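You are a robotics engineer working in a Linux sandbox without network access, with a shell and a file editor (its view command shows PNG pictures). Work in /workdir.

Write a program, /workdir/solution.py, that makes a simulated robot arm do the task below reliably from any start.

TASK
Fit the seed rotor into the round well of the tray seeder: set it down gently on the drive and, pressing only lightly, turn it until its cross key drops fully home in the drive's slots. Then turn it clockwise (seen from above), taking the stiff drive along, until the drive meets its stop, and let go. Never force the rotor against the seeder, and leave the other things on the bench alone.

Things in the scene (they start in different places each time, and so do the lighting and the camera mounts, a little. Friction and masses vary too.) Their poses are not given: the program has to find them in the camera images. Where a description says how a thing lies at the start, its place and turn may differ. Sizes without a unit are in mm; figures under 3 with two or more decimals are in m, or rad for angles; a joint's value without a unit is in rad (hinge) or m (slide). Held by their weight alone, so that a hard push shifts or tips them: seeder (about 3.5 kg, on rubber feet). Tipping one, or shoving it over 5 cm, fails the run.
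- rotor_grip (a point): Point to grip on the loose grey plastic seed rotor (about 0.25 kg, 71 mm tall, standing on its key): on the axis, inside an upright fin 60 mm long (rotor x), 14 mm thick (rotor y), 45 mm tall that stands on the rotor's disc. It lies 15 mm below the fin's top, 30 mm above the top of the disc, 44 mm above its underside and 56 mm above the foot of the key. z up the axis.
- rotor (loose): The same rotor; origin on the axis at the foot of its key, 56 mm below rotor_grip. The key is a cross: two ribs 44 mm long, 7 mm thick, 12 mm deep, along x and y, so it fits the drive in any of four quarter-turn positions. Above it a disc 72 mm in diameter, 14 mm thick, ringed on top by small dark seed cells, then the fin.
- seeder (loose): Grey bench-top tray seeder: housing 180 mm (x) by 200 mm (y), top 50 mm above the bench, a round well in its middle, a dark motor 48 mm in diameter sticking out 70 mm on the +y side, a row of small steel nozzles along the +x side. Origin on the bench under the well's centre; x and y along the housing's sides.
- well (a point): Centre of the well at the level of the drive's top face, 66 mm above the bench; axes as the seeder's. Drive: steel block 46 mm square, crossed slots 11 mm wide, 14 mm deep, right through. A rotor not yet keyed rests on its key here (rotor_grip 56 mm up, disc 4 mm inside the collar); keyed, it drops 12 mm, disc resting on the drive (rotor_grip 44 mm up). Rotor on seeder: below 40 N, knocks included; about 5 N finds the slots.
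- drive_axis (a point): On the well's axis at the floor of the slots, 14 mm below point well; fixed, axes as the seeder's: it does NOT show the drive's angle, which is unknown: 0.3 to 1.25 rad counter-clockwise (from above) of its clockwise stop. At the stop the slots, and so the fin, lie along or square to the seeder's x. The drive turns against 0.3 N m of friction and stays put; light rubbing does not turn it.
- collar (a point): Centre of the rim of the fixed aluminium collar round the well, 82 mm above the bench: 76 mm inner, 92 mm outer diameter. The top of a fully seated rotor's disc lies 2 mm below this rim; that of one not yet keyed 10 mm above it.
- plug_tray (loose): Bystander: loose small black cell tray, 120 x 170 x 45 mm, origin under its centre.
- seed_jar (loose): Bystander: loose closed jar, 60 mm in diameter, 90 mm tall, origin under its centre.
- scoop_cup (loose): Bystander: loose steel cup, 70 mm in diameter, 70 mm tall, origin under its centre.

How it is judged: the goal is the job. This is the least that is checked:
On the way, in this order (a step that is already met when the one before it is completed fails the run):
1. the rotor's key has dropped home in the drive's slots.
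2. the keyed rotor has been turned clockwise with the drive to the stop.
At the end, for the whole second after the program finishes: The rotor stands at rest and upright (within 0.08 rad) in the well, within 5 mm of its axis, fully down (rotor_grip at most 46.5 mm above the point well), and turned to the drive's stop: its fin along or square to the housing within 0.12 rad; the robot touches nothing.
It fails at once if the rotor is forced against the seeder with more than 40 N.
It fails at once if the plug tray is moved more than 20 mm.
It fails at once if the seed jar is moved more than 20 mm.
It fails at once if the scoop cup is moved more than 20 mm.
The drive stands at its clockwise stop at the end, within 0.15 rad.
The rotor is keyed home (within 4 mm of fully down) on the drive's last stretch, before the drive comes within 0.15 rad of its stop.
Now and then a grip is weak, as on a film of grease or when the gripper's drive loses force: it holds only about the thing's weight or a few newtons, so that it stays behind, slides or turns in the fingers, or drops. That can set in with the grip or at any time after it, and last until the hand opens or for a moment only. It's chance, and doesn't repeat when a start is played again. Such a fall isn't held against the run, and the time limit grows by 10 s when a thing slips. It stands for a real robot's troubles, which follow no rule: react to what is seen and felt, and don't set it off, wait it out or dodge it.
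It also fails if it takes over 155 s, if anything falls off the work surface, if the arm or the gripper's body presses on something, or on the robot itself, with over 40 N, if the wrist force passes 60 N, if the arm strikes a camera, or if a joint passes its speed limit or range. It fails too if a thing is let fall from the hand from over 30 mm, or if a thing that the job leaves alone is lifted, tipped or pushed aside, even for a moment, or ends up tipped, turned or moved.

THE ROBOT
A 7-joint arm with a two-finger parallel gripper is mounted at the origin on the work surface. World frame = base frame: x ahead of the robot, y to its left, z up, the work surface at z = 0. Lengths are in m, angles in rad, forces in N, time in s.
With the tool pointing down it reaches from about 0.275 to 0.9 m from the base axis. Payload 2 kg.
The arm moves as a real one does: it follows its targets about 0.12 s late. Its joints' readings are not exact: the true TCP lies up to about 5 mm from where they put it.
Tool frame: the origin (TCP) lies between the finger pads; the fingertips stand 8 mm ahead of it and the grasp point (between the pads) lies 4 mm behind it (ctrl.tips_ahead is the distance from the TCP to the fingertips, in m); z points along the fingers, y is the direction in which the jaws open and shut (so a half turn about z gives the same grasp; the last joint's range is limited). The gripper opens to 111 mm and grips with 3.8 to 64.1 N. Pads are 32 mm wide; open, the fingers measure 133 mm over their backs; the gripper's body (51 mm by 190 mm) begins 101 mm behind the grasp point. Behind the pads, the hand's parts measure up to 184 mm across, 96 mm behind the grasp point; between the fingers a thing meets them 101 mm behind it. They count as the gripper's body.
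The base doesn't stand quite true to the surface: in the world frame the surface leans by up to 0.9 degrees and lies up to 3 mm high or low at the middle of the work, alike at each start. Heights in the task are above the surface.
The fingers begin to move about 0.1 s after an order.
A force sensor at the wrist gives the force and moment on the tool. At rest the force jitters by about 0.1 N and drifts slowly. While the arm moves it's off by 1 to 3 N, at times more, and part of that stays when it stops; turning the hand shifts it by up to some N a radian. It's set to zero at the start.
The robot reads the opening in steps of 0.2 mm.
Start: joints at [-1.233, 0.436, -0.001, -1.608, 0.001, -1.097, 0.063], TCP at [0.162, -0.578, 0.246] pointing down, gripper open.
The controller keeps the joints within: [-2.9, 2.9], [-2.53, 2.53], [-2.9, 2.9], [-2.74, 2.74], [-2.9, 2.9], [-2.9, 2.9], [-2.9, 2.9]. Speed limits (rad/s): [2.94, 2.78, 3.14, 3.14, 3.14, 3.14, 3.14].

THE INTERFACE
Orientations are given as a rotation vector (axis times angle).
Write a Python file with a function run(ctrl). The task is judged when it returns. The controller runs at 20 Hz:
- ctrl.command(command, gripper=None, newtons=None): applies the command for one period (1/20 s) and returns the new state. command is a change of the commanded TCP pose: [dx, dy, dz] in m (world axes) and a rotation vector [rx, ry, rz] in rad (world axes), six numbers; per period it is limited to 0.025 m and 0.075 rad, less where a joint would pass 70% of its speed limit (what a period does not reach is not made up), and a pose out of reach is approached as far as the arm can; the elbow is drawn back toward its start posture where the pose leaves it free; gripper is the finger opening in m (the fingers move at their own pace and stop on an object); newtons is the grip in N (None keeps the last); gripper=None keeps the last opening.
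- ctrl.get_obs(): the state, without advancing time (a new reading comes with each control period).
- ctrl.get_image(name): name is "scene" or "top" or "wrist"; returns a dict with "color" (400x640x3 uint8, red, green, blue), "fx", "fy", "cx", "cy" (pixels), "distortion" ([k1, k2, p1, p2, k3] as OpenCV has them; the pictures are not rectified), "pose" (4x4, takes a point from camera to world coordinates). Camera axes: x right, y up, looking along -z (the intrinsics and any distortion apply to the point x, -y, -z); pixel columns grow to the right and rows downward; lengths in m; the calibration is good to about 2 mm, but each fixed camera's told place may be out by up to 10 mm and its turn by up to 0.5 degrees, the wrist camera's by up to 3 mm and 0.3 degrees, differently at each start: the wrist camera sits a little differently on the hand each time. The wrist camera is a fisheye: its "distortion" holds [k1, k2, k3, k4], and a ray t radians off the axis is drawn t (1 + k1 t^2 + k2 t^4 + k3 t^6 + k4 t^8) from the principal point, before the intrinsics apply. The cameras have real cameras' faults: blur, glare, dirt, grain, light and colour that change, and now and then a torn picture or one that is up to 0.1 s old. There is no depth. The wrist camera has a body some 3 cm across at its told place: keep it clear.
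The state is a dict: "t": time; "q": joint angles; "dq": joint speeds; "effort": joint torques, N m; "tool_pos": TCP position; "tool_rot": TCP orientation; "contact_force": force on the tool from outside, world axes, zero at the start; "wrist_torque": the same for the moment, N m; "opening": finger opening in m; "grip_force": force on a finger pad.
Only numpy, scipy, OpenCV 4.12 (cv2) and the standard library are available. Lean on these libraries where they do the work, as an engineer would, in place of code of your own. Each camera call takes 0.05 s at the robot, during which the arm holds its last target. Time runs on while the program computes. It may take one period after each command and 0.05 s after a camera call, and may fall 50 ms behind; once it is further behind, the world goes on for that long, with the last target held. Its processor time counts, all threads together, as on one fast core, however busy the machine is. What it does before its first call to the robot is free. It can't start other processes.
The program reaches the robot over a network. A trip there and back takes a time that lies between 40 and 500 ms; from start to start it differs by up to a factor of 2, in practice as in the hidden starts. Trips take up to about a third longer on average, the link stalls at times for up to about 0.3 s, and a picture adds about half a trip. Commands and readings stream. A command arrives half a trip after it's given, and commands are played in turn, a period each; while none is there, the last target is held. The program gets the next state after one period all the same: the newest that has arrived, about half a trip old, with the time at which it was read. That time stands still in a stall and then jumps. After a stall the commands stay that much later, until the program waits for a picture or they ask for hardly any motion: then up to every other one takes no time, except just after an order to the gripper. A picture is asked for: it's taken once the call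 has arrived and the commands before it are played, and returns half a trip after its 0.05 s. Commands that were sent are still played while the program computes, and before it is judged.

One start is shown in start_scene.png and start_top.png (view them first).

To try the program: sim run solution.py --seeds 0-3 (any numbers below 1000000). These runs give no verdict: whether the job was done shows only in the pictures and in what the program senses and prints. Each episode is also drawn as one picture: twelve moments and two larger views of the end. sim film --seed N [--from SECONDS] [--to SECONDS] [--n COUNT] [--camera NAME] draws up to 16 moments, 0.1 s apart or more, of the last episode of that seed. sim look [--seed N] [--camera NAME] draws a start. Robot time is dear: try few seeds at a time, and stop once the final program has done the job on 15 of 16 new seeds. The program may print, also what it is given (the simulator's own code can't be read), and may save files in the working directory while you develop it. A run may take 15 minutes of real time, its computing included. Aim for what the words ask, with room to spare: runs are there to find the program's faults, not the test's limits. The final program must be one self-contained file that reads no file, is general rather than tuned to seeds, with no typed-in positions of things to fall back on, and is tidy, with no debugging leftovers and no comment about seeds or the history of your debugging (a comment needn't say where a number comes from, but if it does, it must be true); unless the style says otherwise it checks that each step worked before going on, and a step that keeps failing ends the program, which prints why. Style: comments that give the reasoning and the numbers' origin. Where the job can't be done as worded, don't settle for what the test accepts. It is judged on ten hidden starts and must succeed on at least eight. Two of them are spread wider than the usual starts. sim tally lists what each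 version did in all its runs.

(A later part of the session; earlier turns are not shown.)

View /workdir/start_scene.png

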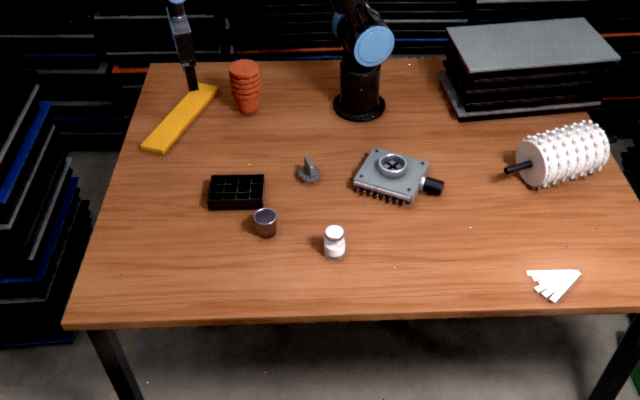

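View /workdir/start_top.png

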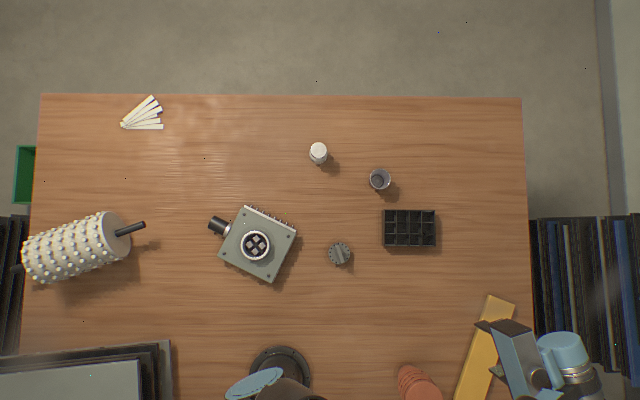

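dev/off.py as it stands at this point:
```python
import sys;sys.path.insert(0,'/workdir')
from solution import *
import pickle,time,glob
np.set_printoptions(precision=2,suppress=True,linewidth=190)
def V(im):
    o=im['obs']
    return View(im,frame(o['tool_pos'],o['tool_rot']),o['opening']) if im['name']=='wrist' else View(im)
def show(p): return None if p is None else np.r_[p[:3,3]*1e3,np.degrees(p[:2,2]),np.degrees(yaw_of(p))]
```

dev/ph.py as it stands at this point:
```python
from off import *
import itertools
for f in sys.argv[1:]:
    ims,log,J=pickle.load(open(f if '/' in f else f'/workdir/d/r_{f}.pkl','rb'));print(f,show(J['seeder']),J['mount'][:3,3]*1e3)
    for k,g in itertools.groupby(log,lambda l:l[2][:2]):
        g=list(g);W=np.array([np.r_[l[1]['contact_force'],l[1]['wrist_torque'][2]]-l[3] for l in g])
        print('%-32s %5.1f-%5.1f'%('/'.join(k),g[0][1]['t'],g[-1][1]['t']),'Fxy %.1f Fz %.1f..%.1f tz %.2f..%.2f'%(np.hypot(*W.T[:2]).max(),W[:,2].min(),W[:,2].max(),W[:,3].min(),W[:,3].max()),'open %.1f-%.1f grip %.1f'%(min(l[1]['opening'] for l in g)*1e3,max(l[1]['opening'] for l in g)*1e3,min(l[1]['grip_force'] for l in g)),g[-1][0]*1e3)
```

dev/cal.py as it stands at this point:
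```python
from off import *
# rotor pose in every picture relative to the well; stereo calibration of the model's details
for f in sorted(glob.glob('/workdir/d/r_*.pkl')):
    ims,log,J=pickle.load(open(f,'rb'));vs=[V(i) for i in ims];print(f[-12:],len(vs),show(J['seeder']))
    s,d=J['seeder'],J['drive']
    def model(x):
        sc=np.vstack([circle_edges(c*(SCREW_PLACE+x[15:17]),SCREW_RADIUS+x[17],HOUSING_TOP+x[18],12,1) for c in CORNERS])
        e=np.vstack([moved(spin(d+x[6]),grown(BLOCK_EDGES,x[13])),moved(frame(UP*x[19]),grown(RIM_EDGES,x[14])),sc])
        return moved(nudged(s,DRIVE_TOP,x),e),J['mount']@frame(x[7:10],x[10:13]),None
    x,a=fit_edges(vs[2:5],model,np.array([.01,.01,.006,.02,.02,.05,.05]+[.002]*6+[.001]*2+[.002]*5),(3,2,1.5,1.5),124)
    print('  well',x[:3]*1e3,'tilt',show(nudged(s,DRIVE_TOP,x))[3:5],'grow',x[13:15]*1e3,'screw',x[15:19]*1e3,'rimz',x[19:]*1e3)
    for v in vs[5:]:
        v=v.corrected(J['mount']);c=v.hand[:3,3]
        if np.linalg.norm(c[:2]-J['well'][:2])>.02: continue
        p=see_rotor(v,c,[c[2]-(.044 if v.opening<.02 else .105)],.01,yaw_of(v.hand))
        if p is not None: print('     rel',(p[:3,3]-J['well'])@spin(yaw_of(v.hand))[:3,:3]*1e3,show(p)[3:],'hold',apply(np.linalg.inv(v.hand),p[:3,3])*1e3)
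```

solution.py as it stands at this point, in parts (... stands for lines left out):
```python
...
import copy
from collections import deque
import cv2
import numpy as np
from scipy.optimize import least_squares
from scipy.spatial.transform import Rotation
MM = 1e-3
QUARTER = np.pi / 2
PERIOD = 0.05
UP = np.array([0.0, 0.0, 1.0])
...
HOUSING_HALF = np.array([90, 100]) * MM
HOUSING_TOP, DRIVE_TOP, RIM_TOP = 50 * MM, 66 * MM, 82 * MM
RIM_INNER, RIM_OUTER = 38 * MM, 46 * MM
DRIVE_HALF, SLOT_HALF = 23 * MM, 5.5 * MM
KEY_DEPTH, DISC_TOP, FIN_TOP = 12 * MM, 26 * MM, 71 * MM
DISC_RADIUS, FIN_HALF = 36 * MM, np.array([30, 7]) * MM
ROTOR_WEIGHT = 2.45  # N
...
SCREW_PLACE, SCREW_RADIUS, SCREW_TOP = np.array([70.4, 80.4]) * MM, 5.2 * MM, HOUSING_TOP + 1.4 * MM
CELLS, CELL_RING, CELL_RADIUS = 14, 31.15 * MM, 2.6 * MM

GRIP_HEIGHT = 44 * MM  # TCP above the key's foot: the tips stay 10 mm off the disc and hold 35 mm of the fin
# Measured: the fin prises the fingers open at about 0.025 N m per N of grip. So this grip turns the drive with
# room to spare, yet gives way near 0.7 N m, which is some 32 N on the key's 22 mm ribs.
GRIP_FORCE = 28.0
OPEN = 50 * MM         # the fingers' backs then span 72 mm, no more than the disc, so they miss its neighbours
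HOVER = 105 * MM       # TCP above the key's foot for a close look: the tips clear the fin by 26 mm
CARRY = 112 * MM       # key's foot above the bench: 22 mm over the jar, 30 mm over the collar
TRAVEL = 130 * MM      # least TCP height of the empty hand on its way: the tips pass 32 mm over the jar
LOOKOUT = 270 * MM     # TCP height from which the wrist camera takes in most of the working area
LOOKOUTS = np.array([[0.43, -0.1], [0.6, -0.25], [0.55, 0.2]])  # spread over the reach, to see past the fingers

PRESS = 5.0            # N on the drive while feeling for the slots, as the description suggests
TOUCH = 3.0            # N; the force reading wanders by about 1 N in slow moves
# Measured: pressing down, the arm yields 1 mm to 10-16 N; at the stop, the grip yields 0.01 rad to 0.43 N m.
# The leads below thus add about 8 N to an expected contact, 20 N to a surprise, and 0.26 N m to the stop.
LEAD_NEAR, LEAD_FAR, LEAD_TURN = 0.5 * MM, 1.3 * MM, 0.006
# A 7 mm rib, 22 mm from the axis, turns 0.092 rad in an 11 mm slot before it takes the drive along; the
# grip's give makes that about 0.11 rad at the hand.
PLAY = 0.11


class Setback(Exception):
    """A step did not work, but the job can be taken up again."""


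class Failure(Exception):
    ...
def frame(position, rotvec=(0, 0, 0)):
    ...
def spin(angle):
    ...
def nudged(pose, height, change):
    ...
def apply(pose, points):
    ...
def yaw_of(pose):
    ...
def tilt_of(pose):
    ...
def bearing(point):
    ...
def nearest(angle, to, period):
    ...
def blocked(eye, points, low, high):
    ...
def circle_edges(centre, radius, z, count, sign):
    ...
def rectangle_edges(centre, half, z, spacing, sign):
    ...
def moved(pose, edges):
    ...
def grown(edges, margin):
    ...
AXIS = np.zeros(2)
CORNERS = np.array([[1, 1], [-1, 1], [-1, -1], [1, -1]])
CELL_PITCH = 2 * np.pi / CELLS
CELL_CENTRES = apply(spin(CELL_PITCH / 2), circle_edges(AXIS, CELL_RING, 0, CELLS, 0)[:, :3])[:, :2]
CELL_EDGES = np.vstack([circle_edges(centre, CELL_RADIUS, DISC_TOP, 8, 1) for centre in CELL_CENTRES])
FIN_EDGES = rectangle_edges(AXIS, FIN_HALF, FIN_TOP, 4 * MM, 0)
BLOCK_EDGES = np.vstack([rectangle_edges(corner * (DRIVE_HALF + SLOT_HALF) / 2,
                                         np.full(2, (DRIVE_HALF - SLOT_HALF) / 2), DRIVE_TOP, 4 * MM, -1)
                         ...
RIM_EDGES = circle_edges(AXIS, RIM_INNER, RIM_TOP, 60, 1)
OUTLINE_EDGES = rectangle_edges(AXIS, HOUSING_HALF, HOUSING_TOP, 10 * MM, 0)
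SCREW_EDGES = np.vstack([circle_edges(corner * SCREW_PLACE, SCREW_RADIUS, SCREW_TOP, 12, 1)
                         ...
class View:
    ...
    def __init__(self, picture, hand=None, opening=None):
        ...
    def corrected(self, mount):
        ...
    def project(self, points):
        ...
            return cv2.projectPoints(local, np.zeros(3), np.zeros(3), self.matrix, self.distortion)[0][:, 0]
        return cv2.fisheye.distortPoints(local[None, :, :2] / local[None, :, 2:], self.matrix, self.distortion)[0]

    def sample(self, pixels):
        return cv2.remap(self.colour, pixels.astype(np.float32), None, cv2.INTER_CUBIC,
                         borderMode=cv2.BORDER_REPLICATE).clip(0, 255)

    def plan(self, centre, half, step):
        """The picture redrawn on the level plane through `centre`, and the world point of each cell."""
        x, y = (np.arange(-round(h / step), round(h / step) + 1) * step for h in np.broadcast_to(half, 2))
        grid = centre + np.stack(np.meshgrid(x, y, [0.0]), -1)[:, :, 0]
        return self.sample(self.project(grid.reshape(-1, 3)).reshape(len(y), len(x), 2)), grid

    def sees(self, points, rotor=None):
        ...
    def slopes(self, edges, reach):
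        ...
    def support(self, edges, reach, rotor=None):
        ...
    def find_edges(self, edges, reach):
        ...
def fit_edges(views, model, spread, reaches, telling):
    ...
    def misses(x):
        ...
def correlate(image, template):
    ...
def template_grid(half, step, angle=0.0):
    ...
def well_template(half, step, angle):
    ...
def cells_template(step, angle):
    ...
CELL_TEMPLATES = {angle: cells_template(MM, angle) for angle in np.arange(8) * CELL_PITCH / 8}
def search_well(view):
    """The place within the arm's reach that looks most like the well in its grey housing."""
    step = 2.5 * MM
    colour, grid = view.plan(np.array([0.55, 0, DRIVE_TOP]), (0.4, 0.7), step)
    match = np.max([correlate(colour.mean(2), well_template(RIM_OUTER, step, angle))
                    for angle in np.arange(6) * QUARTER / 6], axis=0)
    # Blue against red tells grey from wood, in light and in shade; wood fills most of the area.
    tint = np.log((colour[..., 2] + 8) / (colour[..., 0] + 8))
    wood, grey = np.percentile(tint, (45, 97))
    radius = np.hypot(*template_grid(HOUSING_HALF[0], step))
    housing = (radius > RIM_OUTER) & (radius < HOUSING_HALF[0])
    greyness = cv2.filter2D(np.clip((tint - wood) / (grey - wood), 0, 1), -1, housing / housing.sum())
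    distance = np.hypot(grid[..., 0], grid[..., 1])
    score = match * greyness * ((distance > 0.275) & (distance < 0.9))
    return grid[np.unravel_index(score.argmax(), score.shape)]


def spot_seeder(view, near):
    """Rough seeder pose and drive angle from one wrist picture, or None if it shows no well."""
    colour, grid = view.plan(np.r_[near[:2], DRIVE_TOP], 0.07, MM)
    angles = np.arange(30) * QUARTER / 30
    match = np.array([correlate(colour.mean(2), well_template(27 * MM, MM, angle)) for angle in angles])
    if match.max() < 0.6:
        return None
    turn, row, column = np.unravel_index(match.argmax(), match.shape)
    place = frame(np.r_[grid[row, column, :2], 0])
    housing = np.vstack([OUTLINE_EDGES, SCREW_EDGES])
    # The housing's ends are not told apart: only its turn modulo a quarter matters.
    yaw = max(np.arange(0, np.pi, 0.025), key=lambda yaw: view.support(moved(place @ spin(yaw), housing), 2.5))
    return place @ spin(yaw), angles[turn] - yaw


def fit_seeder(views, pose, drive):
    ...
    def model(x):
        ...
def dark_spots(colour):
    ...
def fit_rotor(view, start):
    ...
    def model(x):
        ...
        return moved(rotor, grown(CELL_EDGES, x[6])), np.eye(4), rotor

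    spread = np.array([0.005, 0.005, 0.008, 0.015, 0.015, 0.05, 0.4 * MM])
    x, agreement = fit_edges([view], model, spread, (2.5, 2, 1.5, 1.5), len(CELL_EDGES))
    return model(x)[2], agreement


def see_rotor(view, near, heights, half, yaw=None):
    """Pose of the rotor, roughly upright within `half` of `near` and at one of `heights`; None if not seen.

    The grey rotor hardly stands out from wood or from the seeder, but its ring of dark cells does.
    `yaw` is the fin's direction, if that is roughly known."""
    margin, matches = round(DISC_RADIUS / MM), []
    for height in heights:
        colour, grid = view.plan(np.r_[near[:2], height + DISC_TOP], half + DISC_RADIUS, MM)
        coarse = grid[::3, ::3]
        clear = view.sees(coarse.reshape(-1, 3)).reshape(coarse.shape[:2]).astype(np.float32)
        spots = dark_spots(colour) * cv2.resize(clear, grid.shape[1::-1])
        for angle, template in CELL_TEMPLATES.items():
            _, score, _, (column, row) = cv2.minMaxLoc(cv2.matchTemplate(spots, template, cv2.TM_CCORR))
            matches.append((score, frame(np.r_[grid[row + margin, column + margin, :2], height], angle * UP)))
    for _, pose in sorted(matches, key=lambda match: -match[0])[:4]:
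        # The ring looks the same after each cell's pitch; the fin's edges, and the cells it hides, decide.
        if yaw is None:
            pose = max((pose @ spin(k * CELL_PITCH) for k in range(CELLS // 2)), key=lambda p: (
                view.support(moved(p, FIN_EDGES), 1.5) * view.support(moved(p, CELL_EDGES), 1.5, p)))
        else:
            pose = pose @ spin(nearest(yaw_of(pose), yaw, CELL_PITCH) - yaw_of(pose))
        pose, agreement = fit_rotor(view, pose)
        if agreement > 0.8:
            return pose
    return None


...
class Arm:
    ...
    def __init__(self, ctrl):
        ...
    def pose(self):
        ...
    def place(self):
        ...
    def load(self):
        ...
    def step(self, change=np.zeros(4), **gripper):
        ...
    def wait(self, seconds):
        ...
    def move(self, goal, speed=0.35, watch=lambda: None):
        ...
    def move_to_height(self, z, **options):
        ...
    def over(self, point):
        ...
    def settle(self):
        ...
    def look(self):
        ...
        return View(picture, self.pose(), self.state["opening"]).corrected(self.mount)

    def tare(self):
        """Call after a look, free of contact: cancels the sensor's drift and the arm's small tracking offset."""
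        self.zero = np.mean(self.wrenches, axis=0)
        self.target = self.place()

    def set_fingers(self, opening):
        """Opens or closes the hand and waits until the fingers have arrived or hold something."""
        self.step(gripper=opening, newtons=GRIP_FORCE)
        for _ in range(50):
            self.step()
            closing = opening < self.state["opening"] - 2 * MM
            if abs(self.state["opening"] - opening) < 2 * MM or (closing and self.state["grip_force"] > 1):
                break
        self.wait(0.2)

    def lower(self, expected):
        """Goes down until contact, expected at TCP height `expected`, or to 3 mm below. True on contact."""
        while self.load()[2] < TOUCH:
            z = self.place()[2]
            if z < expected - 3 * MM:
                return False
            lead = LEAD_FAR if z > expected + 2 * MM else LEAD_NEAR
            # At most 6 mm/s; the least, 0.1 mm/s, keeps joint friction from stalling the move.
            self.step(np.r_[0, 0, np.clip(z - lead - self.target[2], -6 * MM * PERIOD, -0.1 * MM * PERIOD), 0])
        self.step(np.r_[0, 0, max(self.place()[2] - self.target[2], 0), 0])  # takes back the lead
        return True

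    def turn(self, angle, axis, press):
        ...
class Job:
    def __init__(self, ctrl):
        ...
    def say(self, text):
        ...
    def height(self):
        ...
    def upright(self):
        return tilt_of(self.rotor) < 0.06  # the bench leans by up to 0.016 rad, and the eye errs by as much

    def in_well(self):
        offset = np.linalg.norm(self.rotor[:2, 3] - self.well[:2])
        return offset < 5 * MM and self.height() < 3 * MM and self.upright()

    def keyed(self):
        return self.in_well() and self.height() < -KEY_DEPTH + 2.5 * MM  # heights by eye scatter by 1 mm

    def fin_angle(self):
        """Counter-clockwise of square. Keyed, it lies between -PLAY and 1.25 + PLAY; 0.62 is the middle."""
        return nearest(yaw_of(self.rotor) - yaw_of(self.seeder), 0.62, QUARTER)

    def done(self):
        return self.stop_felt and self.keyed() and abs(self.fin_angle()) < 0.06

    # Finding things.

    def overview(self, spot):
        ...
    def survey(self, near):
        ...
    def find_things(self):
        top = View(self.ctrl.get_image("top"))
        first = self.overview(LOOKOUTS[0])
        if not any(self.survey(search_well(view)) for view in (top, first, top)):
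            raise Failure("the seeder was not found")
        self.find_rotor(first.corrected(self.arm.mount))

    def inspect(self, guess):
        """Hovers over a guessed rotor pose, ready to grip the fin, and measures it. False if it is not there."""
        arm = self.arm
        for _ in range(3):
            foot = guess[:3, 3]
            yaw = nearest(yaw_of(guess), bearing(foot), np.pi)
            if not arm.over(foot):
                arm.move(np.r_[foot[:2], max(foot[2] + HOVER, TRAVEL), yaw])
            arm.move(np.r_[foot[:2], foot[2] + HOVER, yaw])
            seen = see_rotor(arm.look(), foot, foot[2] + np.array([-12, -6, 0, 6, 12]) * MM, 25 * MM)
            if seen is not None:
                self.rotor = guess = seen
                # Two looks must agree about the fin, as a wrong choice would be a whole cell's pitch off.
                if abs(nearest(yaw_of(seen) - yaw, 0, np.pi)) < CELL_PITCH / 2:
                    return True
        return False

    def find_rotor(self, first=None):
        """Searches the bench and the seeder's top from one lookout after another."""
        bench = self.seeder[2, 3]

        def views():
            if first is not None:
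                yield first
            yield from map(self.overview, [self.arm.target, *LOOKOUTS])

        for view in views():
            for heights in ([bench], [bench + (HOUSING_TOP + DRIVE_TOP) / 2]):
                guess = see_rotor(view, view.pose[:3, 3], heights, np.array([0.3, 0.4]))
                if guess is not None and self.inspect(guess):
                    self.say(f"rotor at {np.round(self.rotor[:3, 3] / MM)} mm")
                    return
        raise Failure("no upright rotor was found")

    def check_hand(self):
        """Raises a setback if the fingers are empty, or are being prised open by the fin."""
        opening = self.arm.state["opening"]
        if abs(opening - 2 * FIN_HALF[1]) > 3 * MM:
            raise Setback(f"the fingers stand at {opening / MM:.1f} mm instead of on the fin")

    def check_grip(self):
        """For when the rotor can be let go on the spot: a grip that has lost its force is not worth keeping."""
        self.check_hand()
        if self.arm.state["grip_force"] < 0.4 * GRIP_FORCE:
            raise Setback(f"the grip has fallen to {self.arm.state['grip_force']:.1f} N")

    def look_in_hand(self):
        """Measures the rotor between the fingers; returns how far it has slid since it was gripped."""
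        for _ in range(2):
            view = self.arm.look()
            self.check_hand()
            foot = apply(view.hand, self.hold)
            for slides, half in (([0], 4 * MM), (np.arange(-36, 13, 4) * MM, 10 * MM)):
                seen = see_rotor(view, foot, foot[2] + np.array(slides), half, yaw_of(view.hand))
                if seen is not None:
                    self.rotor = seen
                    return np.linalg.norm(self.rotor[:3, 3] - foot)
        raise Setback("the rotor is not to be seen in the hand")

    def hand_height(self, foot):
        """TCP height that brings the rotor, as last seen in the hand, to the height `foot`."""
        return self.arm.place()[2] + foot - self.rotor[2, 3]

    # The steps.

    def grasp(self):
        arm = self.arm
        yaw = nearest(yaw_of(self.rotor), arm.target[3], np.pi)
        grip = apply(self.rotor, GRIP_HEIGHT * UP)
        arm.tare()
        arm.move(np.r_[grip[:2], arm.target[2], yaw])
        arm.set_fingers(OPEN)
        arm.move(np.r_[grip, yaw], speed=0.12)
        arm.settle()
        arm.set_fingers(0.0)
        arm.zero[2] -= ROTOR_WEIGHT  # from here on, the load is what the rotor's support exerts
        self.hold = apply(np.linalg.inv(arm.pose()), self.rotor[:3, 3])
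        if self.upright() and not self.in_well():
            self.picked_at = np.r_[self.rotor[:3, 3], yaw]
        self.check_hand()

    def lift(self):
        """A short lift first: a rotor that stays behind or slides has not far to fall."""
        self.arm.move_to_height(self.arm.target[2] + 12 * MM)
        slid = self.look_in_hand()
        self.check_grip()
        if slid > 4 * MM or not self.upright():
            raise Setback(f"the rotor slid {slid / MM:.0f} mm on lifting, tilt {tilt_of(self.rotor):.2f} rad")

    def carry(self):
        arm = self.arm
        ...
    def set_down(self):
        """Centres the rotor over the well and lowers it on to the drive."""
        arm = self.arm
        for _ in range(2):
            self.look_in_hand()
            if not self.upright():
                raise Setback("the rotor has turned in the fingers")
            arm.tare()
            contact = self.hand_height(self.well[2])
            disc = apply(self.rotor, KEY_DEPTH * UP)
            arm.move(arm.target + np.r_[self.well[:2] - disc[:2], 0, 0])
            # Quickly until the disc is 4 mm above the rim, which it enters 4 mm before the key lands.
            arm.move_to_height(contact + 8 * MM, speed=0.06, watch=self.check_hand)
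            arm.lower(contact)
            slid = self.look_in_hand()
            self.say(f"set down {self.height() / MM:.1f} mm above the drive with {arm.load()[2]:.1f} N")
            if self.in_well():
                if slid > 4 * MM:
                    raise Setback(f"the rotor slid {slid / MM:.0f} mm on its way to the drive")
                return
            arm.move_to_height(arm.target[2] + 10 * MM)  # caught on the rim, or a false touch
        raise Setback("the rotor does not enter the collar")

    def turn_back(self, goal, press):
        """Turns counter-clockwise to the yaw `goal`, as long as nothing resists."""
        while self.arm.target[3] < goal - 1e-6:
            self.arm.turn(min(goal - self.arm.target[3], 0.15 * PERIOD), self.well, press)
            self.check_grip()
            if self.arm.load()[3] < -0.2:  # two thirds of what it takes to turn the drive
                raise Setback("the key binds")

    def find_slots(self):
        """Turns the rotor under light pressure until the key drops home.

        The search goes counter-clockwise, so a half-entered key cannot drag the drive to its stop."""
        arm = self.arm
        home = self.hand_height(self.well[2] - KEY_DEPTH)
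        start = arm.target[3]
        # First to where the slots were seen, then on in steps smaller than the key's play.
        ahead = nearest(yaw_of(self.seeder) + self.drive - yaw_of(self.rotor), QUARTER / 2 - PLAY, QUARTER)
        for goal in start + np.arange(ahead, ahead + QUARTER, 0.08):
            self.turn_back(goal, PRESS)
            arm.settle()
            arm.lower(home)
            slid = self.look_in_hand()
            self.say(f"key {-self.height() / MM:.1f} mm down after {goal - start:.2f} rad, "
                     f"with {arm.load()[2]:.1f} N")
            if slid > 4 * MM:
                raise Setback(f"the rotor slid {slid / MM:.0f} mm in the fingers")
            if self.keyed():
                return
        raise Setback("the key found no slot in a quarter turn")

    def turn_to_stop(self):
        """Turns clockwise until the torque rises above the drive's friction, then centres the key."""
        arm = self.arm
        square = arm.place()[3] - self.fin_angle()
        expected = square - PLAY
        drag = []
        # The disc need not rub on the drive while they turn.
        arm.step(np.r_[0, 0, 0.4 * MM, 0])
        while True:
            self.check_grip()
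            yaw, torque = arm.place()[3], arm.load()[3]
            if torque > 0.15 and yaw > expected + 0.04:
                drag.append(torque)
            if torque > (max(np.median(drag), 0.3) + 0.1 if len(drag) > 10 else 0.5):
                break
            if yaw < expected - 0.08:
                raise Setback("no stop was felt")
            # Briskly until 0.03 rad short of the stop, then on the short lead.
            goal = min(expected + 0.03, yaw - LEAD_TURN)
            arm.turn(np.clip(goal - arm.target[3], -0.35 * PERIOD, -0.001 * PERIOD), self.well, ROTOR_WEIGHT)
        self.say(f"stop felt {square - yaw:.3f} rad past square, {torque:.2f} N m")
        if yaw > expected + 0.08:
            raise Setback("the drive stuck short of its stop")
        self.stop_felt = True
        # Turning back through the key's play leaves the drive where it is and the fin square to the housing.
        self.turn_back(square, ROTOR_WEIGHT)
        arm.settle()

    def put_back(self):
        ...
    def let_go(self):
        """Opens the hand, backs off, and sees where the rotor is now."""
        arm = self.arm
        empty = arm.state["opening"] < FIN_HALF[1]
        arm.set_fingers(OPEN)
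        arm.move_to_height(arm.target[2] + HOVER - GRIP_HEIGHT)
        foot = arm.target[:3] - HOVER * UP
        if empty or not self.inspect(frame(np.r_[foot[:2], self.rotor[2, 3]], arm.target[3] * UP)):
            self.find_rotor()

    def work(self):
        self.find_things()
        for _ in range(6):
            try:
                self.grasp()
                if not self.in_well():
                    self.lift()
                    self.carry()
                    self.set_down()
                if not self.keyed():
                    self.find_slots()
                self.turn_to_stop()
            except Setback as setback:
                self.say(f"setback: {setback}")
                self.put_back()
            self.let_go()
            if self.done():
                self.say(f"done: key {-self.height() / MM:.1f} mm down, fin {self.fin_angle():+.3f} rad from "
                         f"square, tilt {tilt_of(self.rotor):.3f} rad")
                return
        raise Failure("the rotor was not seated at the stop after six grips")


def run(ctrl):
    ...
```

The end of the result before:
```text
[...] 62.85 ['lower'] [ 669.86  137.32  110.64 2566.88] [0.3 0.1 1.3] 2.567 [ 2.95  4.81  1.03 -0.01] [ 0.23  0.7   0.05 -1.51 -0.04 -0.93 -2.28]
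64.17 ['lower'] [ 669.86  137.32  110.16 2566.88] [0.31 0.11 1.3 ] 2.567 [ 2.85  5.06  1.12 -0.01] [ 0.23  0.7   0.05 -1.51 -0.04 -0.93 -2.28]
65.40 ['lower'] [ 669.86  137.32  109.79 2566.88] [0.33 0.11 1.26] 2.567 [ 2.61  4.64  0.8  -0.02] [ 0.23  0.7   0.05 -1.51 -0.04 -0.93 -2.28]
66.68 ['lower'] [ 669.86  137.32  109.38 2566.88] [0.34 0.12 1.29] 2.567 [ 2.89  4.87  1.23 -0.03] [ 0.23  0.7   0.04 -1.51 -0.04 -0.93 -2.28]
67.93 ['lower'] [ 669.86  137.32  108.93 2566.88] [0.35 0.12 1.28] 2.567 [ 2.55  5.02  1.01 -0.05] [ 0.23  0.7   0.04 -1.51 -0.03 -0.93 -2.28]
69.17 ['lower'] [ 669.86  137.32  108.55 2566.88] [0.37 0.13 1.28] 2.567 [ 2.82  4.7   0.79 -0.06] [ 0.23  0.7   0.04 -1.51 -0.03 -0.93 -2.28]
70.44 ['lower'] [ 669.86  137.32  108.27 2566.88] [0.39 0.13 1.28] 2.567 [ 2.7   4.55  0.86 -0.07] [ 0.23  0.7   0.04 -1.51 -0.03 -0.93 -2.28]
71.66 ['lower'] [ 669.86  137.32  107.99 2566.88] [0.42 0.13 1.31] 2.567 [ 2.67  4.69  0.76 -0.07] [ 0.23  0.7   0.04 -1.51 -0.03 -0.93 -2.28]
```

```bash
cd /workdir; python3 - <<'E'
s=open('solution.py').read()
def rep(a,b):
    global s
    assert s.count(a)==1,(s.count(a),a); s=s.replace(a,b)
def between(a,b,new):
    global s
    i=s.index(a); j=s.index(b,i); s=s[:i]+new+s[j:]
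rep("0.5 * MM, 1.3 * MM, 0.006\n","""0.5 * MM, 1.3 * MM, 0.006
# Joint friction can hold the arm back by more than a lead. One lead per worst delay (a slow trip, a stall and
# the arm's own lag) is safe regardless, so guarded moves never go slower than that.
WORST_DELAY = 1.5  # s
""")
rep("""            # At most 6 mm/s; the least, 0.1 mm/s, keeps joint friction from stalling the move.
            self.step(np.r_[0, 0, np.clip(z - lead - self.target[2], -6 * MM * PERIOD, -0.1 * MM * PERIOD), 0])
""","""            speed = np.clip((self.target[2] - (z - lead)) / PERIOD, lead / WORST_DELAY, 6 * MM)
            self.step(np.r_[0, 0, -speed * PERIOD, 0])
""")
rep("""            arm.turn(np.clip(goal - arm.target[3], -0.35 * PERIOD, -0.001 * PERIOD), self.well, ROTOR_WEIGHT)
""","""            rate = np.clip((arm.target[3] - goal) / PERIOD, LEAD_TURN / WORST_DELAY, 0.35)
            arm.turn(-rate * PERIOD, self.well, ROTOR_WEIGHT)
""")
# planes of any tilt
between("    def plan(self","    def sees",'''    def plan(self, plane, half, step):
        """The picture redrawn on the xy plane of the pose `plane`, and the world point of each cell."""
        x, y = (np.arange(-round(h / step), round(h / step) + 1) * step for h in np.broadcast_to(half, 2))
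        grid = apply(plane, np.stack(np.meshgrid(x, y, [0.0]), -1)[:, :, 0])
        return self.sample(self.project(grid.reshape(-1, 3)).reshape(len(y), len(x), 2)), grid

''')
rep("view.plan(np.array([0.55, 0, DRIVE_TOP]), (0.4, 0.7), step)","view.plan(frame((0.55, 0, DRIVE_TOP)), (0.4, 0.7), step)")
rep("view.plan(np.r_[near[:2], DRIVE_TOP], 0.07, MM)","view.plan(frame(np.r_[near[:2], DRIVE_TOP]), 0.07, MM)")
between("def see_rotor","    for _, pose in sorted",'''def upright_at(point, heights):
    return [frame(np.r_[point[:2], z]) for z in heights]


def leaning_in(well):
    """Poses of a rotor that has fallen askew into the well, its disc at about the level of the rim."""
    return [nudged(frame(well - 4 * MM * UP), DISC_TOP, lean * np.array([0, 0, 0, np.cos(way), np.sin(way), 0]))
            for lean, count in ((0.15, 6), (0.3, 12), (0.45, 16)) for way in np.arange(count) * 2 * np.pi / count]


def see_rotor(view, guesses, half, yaw=None):
    """Pose of the rotor, turned any way and up to `half` sideways from a guessed pose; None if not seen.

    The grey rotor hardly stands out from wood or from the seeder, but its ring of dark cells does.
    `yaw` is the fin's direction, if that is roughly known."""
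    matches = []
    for guess in guesses:
        colour, grid = view.plan(guess @ frame(DISC_TOP * UP), half + DISC_RADIUS, MM)
        coarse = grid[::3, ::3]
        clear = view.sees(coarse.reshape(-1, 3)).reshape(coarse.shape[:2]).astype(np.float32)
        spots = dark_spots(colour) * cv2.resize(clear, grid.shape[1::-1])
        for angle, template in CELL_TEMPLATES.items():
            match = cv2.matchTemplate(spots, template, cv2.TM_CCORR)
            _, score, _, at = cv2.minMaxLoc(match)
            shift = (at - (np.array(match.shape[::-1]) - 1) / 2) * MM
            matches.append((score, guess @ frame(np.r_[shift, 0], angle * UP)))
''')
rep("see_rotor(view, foot, foot[2] + np.array(slides), half, yaw_of(view.hand))","see_rotor(view, upright_at(foot, foot[2] + np.array(slides)), half, yaw_of(view.hand))")
between("    def inspect(self","    def check_hand",'''    def inspect(self, guess):
        """Hovers over a guessed rotor pose, ready to grip the fin, and measures it. False if it is not there."""
        arm = self.arm
        for _ in range(3):
            foot = guess[:3, 3]
            # Of the two ways to grip, the one nearer the hand's present turn, within the last joint's range.
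            yaw = nearest(yaw_of(guess), bearing(foot) + np.clip(arm.target[3] - bearing(foot), -0.7, 0.7), np.pi)
            if not arm.over(foot):
                arm.move(np.r_[foot[:2], max(foot[2] + HOVER, TRAVEL), yaw])
            arm.move(np.r_[foot[:2], foot[2] + HOVER, yaw])
            view = arm.look()
            guesses = upright_at(foot, foot[2] + np.array([-12, -6, 0, 6, 12]) * MM)
            if arm.over(self.well):
                guesses += leaning_in(self.well)
            seen = see_rotor(view, guesses, 20 * MM)
            if seen is not None:
                self.rotor = guess = seen
                # Two looks must agree about the fin, as a wrong choice would be a whole cell's pitch off.
                if abs(nearest(yaw_of(seen) - yaw, 0, np.pi)) < CELL_PITCH / 2:
                    return True
        return False

    def find_rotor(self, first=None):
        """Searches the bench, the seeder's top and the well from one lookout after another."""
        def views():
            if first is not None:
                yield first
            yield from map(self.overview, [self.arm.target, *LOOKOUTS])

        bench, wide = self.seeder[2, 3], np.array([0.3, 0.4])
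        for view in views():
            below = view.pose[:3, 3]
            for guesses, half in ((upright_at(below, [bench]), wide),
                                  (upright_at(self.well, [bench + HOUSING_TOP, bench + DRIVE_TOP]), 0.13),
                                  (leaning_in(self.well), 20 * MM)):
                guess = see_rotor(view, guesses, half)
                if guess is not None and self.inspect(guess):
                    self.say(f"rotor at {np.round(self.rotor[:3, 3] / MM)} mm, tilt {tilt_of(self.rotor):.2f} rad")
                    return
        raise Failure("the rotor was not found; if it fell, it may lie on its side or upside down")

''')
rep("""    def keyed(self):""","""    def askew(self):
        \"\"\"Fallen into the collar, but leaning or caught on the rim.\"\"\"
        disc = apply(self.rotor, DISC_TOP * UP)
        return np.linalg.norm(disc[:2] - self.well[:2]) < 20 * MM and not self.in_well()

    def keyed(self):""")
rep("""    def done(self):""","""    def to_slots(self):
        \"\"\"The shortest turn that lines the key up with the slots.\"\"\"
        return nearest(self.drive - self.fin_angle(), 0, QUARTER)

    def done(self):""")
rep("""    def grasp(self):
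        arm = self.arm
        yaw = nearest(yaw_of(self.rotor), arm.target[3], np.pi)
""",'''    def straighten(self):
        """Pushes a leaning rotor upright by closing the fingers softly about the well's axis."""
        arm = self.arm
        lean = self.rotor[2, :2]
        across = yaw_of(self.rotor) + (QUARTER if abs(lean[0]) > abs(lean[1]) else 0)
        yaw = nearest(across, bearing(self.well), np.pi)
        arm.move(np.r_[self.well + HOVER * UP, yaw])
        arm.set_fingers(WIDE)
        arm.move_to_height(self.well[2] + GRIP_HEIGHT + 8 * MM, speed=0.12)  # the tips clear the disc's high side
        arm.settle()
        arm.set_fingers(0.0, newtons=8.0)
        arm.set_fingers(WIDE)
        arm.move_to_height(self.well[2] + HOVER)
        if not self.inspect(frame(self.well, yaw_of(self.rotor) * UP)):
            self.find_rotor()

    def grasp(self):
        arm = self.arm
        yaw = nearest(yaw_of(self.rotor), arm.target[3], np.pi)
        if self.in_well():
            # Of the two ways to grip, the one that centres the turn still to come on the last joint's range.
            to_come = -self.fin_angle() if self.keyed() else self.to_slots() - self.drive
            yaw = nearest(yaw, bearing(self.well) - to_come / 2, np.pi)
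''')
rep("""    def set_fingers(self, opening):""","""    def set_fingers(self, opening, newtons=GRIP_FORCE):""")
rep("self.step(gripper=opening, newtons=GRIP_FORCE)","self.step(gripper=opening, newtons=newtons)")
rep("HOVER = 105","WIDE = 110 * MM\nHOVER = 105")
between("    def turn_back(self","            arm.settle()\n            arm.lower(home)",'''    def turn_freely(self, goal, press):
        """Turns to the yaw `goal`, as long as nothing resists."""
        arm = self.arm
        while abs(goal - arm.target[3]) > 1e-6:
            angle = np.clip(goal - arm.target[3], -0.15 * PERIOD, 0.15 * PERIOD)
            arm.turn(angle, self.well, press)
            self.check_grip()
            if arm.load()[3] * np.sign(angle) < -0.2:  # two thirds of what it takes to turn the drive
                raise Setback("the key binds")

    def find_slots(self):
        """Turns the rotor under light pressure until the key drops home."""
        arm = self.arm
        home = self.hand_height(self.well[2] - KEY_DEPTH)
        arm.move(arm.target + np.r_[self.well[:2] - apply(self.rotor, KEY_DEPTH * UP)[:2], 0, 0])
        start = arm.target[3]
        # First to where the slots were seen. Failing that, on in steps smaller than the key's play, and
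        # counter-clockwise, so that a half-entered key cannot drag the drive to its stop.
        for goal in start + self.to_slots() + np.arange(0, QUARTER, 0.08):
            self.turn_freely(goal, PRESS)
''')
rep("self.turn_back(square","self.turn_freely(square")
rep("""        arm.set_fingers(OPEN)
        arm.move_to_height(arm.target[2] + HOVER - GRIP_HEIGHT)
        foot = arm.target[:3] - HOVER * UP
        if empty or not self.inspect(frame(np.r_[foot[:2], self.rotor[2, 3]], arm.target[3] * UP)):
""","""        arm.set_fingers(OPEN)
        arm.move_to_height(arm.target[2] + HOVER - GRIP_HEIGHT)
        arm.step(gripper=WIDE)  # out of the camera's way
        if empty or not self.inspect(frame(self.rotor[:3, 3], arm.target[3] * UP)):
""")
rep("""            try:
                self.grasp()
""","""            if self.askew():
                self.straighten()
                continue
            try:
                self.grasp()
""")
rep("""        try:
            self.look_in_hand()
        except Setback:
            if arm.state["opening"] < FIN_HALF[1]:
                return
            self.rotor = frame(apply(arm.pose(), self.hold))
""","""        try:
            self.look_in_hand()
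        except Setback:
            if arm.state["opening"] < FIN_HALF[1]:
                return
            self.rotor = frame(apply(arm.pose(), self.hold))  # unseen, it is taken to be where it was gripped
""")
open('solution.py','w').write(s)
E
cd dev; python3 -c "
from off import *
for f in (96146146,60735598,64564465,59031072):
    ims,log,J=pickle.load(open(f'/workdir/d/r_{f}.pkl','rb'))
    for i in (-4,-3,-2,-1):
        v=V(ims[i]).corrected(J['mount']);t=time.process_time();w=J['well'];b=J['seeder'][2,3]
        print(f,i,[show(see_rotor(v,g,h)) for g,h in((upright_at(v.pose[:3,3],[b]),np.array([.3,.4])),(upright_at(w,[b+.05,b+.066]),.13),(leaning_in(w),.02))],w*1e3,round(time.process_time()-t,2))
for f in glob.glob('/workdir/d/r_*')+glob.glob('/workdir/d/old/*'):
    ims,log,J=pickle.load(open(f,'rb'));v=V(ims[-1]).corrected(J['mount']);w=J['well']
    if np.linalg.norm(v.hand[:2,3]-w[:2])<.01:
        t=time.process_time();p=see_rotor(v,upright_at(w,w[2]-.012+np.array([-12,-6,0,6,12])*MM)+leaning_in(w),.02);print(show(p)-np.r_[w*1e3,0,0,0],time.process_time()-t)
"
```

```text
96146146 -4 [None, None, array([521.76, 223.74,  68.95,  -8.46,  23.3 ,  11.8 ])] [519.05 228.48  66.67] 1.16
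96146146 -3 [None, None, None] [519.05 228.48  66.67] 0.98
96146146 -2 [None, None, None] [519.05 228.48  66.67] 0.96
96146146 -1 [None, None, array([521.82, 223.52,  68.95,  -8.38,  23.12,  11.72])] [519.05 228.48  66.67] 0.94
60735598 -4 [None, None, array([672.9 ,  80.44,  70.34,  -8.53,  14.54,  52.65])] [671.84  81.54  69.39] 1.0
60735598 -3 [None, None, array([674.1 ,  75.3 ,  70.72, -10.86,  21.22,  28.52])] [671.84  81.54  69.39] 1.03
60735598 -2 [None, None, None] [671.84  81.54  69.39] 1.05
60735598 -1 [None, None, array([673.41,  80.8 ,  70.92,  -8.49,  14.81,  28.54])] [671.84  81.54  69.39] 0.96
64564465 -4 [None, None, None] [608.53 179.    68.94] 1.07
64564465 -3 [None, None, None] [608.53 179.    68.94] 1.04
64564465 -2 [None, None, None] [608.53 179.    68.94] 0.99
64564465 -1 [None, None, None] [608.53 179.    68.94] 1.01
59031072 -4 [None, None, None] [572.67 155.91  68.33] 1.03
59031072 -3 [None, None, None] [572.67 155.91  68.33] 1.01
59031072 -2 [None, None, None] [572.67 155.91  68.33] 0.99
59031072 -1 [None, None, None] [572.67 155.91  68.33] 0.98
[  0.36   0.29 -11.97  -0.4    0.02 161.47] 0.3019938740000008
[ -0.19   0.04 -12.99  -0.33  -0.11 172.86] 0.2991828440000006
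[  0.43  -0.04 -12.92  -0.34  -0.11 167.34] 0.29488251000000076
[ -0.23   0.11 -12.62  -0.56  -0.09 166.29] 0.3025355439999977
[  0.26   0.31 -12.57  -0.33   0.   153.17] 0.29483216799999923
[ -2.18  -0.01 -12.39  -0.54   0.06 110.35] 0.30085527199999973
[  0.28   0.12 -12.7   -0.35  -0.05 160.57] 0.2971753160000006
[ -0.41  -0.06 -12.11  -0.24   0.05 155.98] 0.2973340069999999
[  0.89   1.02 -12.65  -0.49  -0.13   4.72] 0.2950062080000002
[  1.28   1.1  -12.77  -0.46   0.02 156.55] 0.31306129200000044
```

```bash
cd /workdir; python3 - <<'E'
s=open('solution.py').read()
def rep(a,b):
    global s
    assert s.count(a)==1,(s.count(a),a); s=s.replace(a,b)
rep("""        arm.move(np.r_[self.well + HOVER * UP, yaw])
        arm.set_fingers(WIDE)
        arm.move_to_height(self.well[2] + GRIP_HEIGHT + 8 * MM, speed=0.12)  # the tips clear the disc's high side
""","""        # Down halfway between the axis and the fin's top, to miss both its ends, and only so far that the
        # tips pass over the disc's high side (41 mm above the drive at a lean of 25 degrees).
        between = (self.well + apply(self.rotor, FIN_TOP * UP))[:2] / 2
        arm.move(np.r_[between, self.well[2] + HOVER, yaw])
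        arm.set_fingers(WIDE)
        arm.move_to_height(self.well[2] + 56 * MM, speed=0.12)
        arm.move(np.r_[self.well[:2], arm.target[2:]], speed=0.03)
""")
rep("if abs(nearest(yaw_of(seen) - yaw, 0, np.pi)) < CELL_PITCH / 2:","if abs(nearest(yaw_of(seen) - yaw, 0, np.pi)) < CELL_PITCH / 2 or self.askew():")
rep("""                self.straighten()
""","""                self.say("the rotor leans in the collar")
                self.straighten()
""")
open('solution.py','w').write(s)
E
mk(){ (cat solution.py dev/rec.py; echo "FAULTS=$2"; cat dev/fault.py) > dev/$1.py; }
mk fc "[('set_down','look_in_hand',16,'drop',8)]"; mk fd "[]"; (echo DIST=.03; cat dev/near.py) >> dev/fd.py
sim run dev/fd.py --seeds 15-16; sim run dev/fc.py --seeds 14
```

```text
seed 15: ran (109.27 s, 3.98 s of it while the program computed)
  peaks (forces smoothed over 0.04 s; joint_speed as a share of its limit): {'wrist_N': 11.33, 'joint_speed': 0.35}
  printed:
      17.1 s  well at [519. 228.  67.] mm, drive 0.70 rad from its stop, fit 0.98
      21.9 s  rotor at [ 547. -233.    3.] mm, tilt 0.01 rad
    INJECT ('carry', 'move', 1, 'drop', 8) 31.775
      34.2 s  setback: the fingers stand at 0.4 mm instead of on the fin
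      65.6 s  rotor at [517. 223.  66.] mm, tilt 0.44 rad
      65.6 s  the rotor leans in the collar
      73.9 s  the rotor leans in the collar
      82.4 s  the rotor leans in the collar
      90.7 s  the rotor leans in the collar
      99.2 s  the rotor leans in the collar
     107.5 s  giving up: the rotor was not seated at the stop after six grips
    d/r_96146146.pkl
seed 16: ran (86.37 s, 1.93 s of it while the program computed)
  peaks (forces smoothed over 0.04 s; joint_speed as a share of its limit): {'wrist_N': 10.17, 'joint_speed': 0.49}
  printed:
      16.3 s  well at [672.  82.  69.] mm, drive 0.66 rad from its stop, fit 0.98
      20.4 s  rotor at [ 496. -149.    2.] mm, tilt 0.01 rad
    INJECT ('carry', 'move', 1, 'drop', 8) 29.3167
      31.8 s  setback: the fingers stand at 0.4 mm instead of on the fin
      41.6 s  rotor at [673.  76.  68.] mm, tilt 0.45 rad
      41.6 s  the rotor leans in the collar
      50.1 s  the rotor leans in the collar
      58.3 s  the rotor leans in the collar
      78.7 s  stop felt 0.117 rad past square, 0.42 N m
      84.4 s  done: key 12.8 mm down, fin +0.013 rad from square, tilt 0.003 rad
    d/r_60735598.pkl
seed 15 drawn, picture: /workdir/pics/film_21_15.png
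seed 16 drawn, picture: /workdir/pics/film_21_16.png
2 run
seed 14: ran (89.02 s, 1.7 s of it while the program computed)
  peaks (forces smoothed over 0.04 s; joint_speed as a share of its limit): {'wrist_N': 7.15, 'joint_speed': 0.44}
  printed:
      16.7 s  well at [671. 140.  68.] mm, drive 0.64 rad from its stop, fit 0.98
      21.6 s  rotor at [ 452. -271.    1.] mm, tilt 0.01 rad
    INJECT ('set_down', 'look_in_hand', 16, 'drop', 8) 31.9167
      33.7 s  setback: the fingers stand at 0.4 mm instead of on the fin
      44.0 s  rotor at [671. 141.  65.] mm, tilt 0.19 rad
      44.0 s  the rotor leans in the collar
      56.0 s  the rotor leans in the collar
      81.5 s  stop felt 0.113 rad past square, 0.41 N m
      87.2 s  done: key 12.6 mm down, fin +0.014 rad from square, tilt 0.010 rad
    d/r_69235605.pkl
seed 14 drawn, picture: /workdir/pics/film_22_14.png
1 run
```

```bash
cd /workdir; sim film --seed 15 --from 67.5 --to 73 --n 12 --camera wrist; cd dev; python3 -c "
from off import *
for f in (96146146,60735598,69235605):
    ims,log,J=pickle.load(open(f'/workdir/d/r_{f}.pkl','rb'));w=J['well'];print(f,'slots',np.degrees(yaw_of(J['seeder'])+J['drive'])%90)
    for im in ims[9:]:
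        v=V(im).corrected(J['mount'])
        p=see_rotor(v,upright_at(w,w[2]+np.array([-12,-6,0])*MM)+leaning_in(w),.02)
        print('%.1f'%im['obs']['t'],log[im['k']-1][2][:3],None if p is None else show(p)-np.r_[w*1e3,0,0,0],'hand %.0f z %.0f'%(np.degrees(yaw_of(v.hand)),v.hand[2,3]*1e3))
    print([(round(l[1]['t'],1),round(l[1]['opening']*1e3,1),round(l[1]['grip_force'],1)) for l,n in zip(log,log[1:]) if l[2][0]=='straighten' and l[1]['opening']<.09][::2][:40])
"
```

```text
picture: /workdir/pics/part_0_15.png
96146146 slots 14.202673273486397
40.4 ['let_go', 'find_rotor', 'views'] [ 2.81 -0.    1.31 -8.2  15.33 56.92] hand 24 z 270
43.9 ['let_go', 'find_rotor', 'inspect'] None hand 57 z 173
45.9 ['let_go', 'find_rotor', 'inspect'] None hand 57 z 173
48.0 ['let_go', 'find_rotor', 'inspect'] None hand 57 z 173
52.5 ['let_go', 'find_rotor', 'views'] None hand -13 z 270
56.8 ['let_go', 'find_rotor', 'views'] None hand -23 z 270
61.8 ['let_go', 'find_rotor', 'views'] [ 2.71 -5.06  1.75 -8.31 23.18  9.56] hand 20 z 270
65.4 ['let_go', 'find_rotor', 'inspect'] [-2.15 -5.34 -0.3  -1.66 24.21  9.3 ] hand 10 z 173
73.8 ['straighten', 'inspect', 'look'] [ 2.22 -4.72  1.25 -7.95 23.39 10.21] hand 9 z 171
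82.2 ['straighten', 'inspect', 'look'] [ 2.43 -4.62  1.96 -8.07 23.24 11.03] hand 10 z 171
90.4 ['straighten', 'inspect', 'look'] [-2.04 -5.36 -0.33 -1.59 24.25 11.12] hand 11 z 171
99.0 ['straighten', 'inspect', 'look'] [-2.06 -5.32 -0.26 -1.56 24.28 11.2 ] hand 11 z 171
107.3 ['straighten', 'inspect', 'look'] [-2.03 -5.2   0.26 -1.4  24.2  11.23] hand 11 z 171
[(69.6, 73.8, 0.0), (69.7, 52.5, 0.4), (69.8, 23.5, 0.4), (69.9, 15.3, 8.1), (70.0, 15.3, 8.0), (70.1, 15.3, 8.0), (70.2, 15.3, 8.0), (70.3, 15.3, 8.0), (70.3, 15.3, 8.0), (70.4, 15.3, 8.0), (70.6, 21.1, 0.6), (70.7, 48.6, 0.2), (70.8, 77.2, 0.0), (77.8, 80.8, 0.0), (77.9, 52.5, 0.4), (78.1, 15.3, 8.9), (78.2, 15.3, 8.1), (78.2, 15.3, 8.1), (78.2, 15.3, 8.1), (78.3, 15.3, 8.0), (78.6, 15.3, 8.0), (78.6, 15.3, 8.0), (78.7, 15.3, 8.0), (78.8, 15.3, 7.9), (78.9, 15.3, 7.9), (79.0, 14.9, 27.2), (79.1, 24.7, 0.0), (79.2, 48.6, 0.2), (79.3, 77.2, 0.0), (86.3, 69.3, 0.0), (86.4, 47.6, 0.3), (86.5, 18.7, 3.5), (86.6, 15.3, 8.1), (86.7, 15.3, 8.1), (86.8, 15.3, 8.1), (86.9, 15.3, 8.0), (87.0, 15.3, 8.0), (87.1, 15.3, 8.0), (87.2, 15.3, 8.0), (87.3, 14.9, 27.3)]
60735598 slots 28.770141146826347
37.8 ['let_go', 'find_rotor', 'views'] [  1.14  -5.6   -2.19 -10.34  22.47  26.18] hand 7 z 270
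41.5 ['let_go', 'find_rotor', 'inspect'] [  1.17  -5.26  -1.04 -10.74  22.23  25.99] hand 26 z 172
50.0 ['straighten', 'inspect', 'look'] [  0.93  -5.24  -1.26 -10.46  22.11  25.59] hand 26 z 174
58.1 ['straighten', 'inspect', 'look'] [  1.02  -5.25  -0.8  -10.45  22.24  25.29] hand 26 z 174
66.4 ['straighten', 'inspect', 'look'] [ -0.41   1.15 -12.51  -0.43   0.03  27.69] hand 25 z 174
84.3 ['let_go', 'inspect', 'look'] [  0.11   0.51 -12.64  -0.22   0.05 171.88] hand -9 z 162
[(45.7, 87.8, 0.0), (45.9, 45.2, 0.2), (46.0, 16.3, 2.0), (46.1, 15.3, 8.0), (46.2, 15.3, 7.9), (46.3, 15.3, 7.9), (46.4, 15.3, 7.9), (46.4, 15.3, 7.9), (46.5, 15.1, 7.8), (46.6, 15.1, 7.8), (46.7, 15.1, 7.8), (46.9, 17.9, 0.5), (47.0, 48.6, 0.1), (47.1, 77.0, 0.0), (54.0, 89.9, 0.0), (54.1, 66.9, 0.0), (54.2, 38.0, 0.1), (54.3, 15.1, 8.1), (54.4, 15.1, 8.0), (54.5, 15.1, 8.0), (54.5, 15.1, 8.0), (54.7, 15.1, 8.0), (54.8, 15.1, 8.0), (54.9, 15.1, 8.1), (55.0, 15.1, 8.1), (55.1, 19.3, 0.5), (55.2, 39.2, 0.1), (55.3, 60.3, 0.0), (55.4, 89.2, 0.0), (62.3, 76.2, 0.0), (62.4, 47.6, 0.2), (62.5, 15.1, 8.1), (62.6, 15.1, 8.1), (62.7, 15.1, 8.1), (62.8, 15.1, 8.1), (62.9, 15.1, 8.1), (63.0, 15.1, 8.1), (63.1, 14.5, 27.0), (63.1, 14.5, 26.1), (63.2, 21.9, 0.0)]
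69235605 slots 57.06967219474969
39.9 ['let_go', 'find_rotor', 'views'] [-0.66  1.45 -4.94 -8.08 -5.66 64.59] hand 12 z 270
43.9 ['let_go', 'find_rotor', 'inspect'] [ 0.29  1.4  -2.8  -8.72 -6.3  64.34] hand 90 z 160
55.8 ['straighten', 'inspect', 'look'] [  0.9    5.8   -3.81  -8.66 -14.27  34.86] hand -116 z 173
66.6 ['straighten', 'inspect', 'look'] [ -1.22  -1.4  -12.32  -0.33   0.1   56.35] hand 35 z 173
69.6 ['straighten', 'inspect', 'look'] [ -1.17  -1.48 -11.96  -0.38   0.13  56.4 ] hand 56 z 161
87.1 ['let_go', 'inspect', 'look'] [ -1.5   -0.33 -12.53  -0.5    0.27  21.11] hand 20 z 161
[(50.0, 87.8, 0.0), (50.1, 60.9, 7.9), (50.2, 60.9, 7.9), (50.3, 60.7, 7.9), (50.4, 60.7, 7.9), (50.4, 60.7, 7.9), (50.5, 60.7, 7.9), (50.6, 60.7, 7.9), (50.8, 60.7, 7.9), (50.9, 60.7, 7.9), (51.0, 60.3, 27.7), (51.0, 70.2, 0.1), (60.7, 69.3, 0.8), (60.9, 59.7, 7.8), (61.0, 59.7, 7.8), (61.1, 59.7, 7.8), (61.1, 59.7, 7.8), (61.2, 59.7, 7.8), (61.3, 59.7, 7.8), (61.4, 59.7, 7.8), (61.6, 58.9, 27.5), (61.7, 70.6, 0.1)]
```

View /workdir/pics/part_0_15.png

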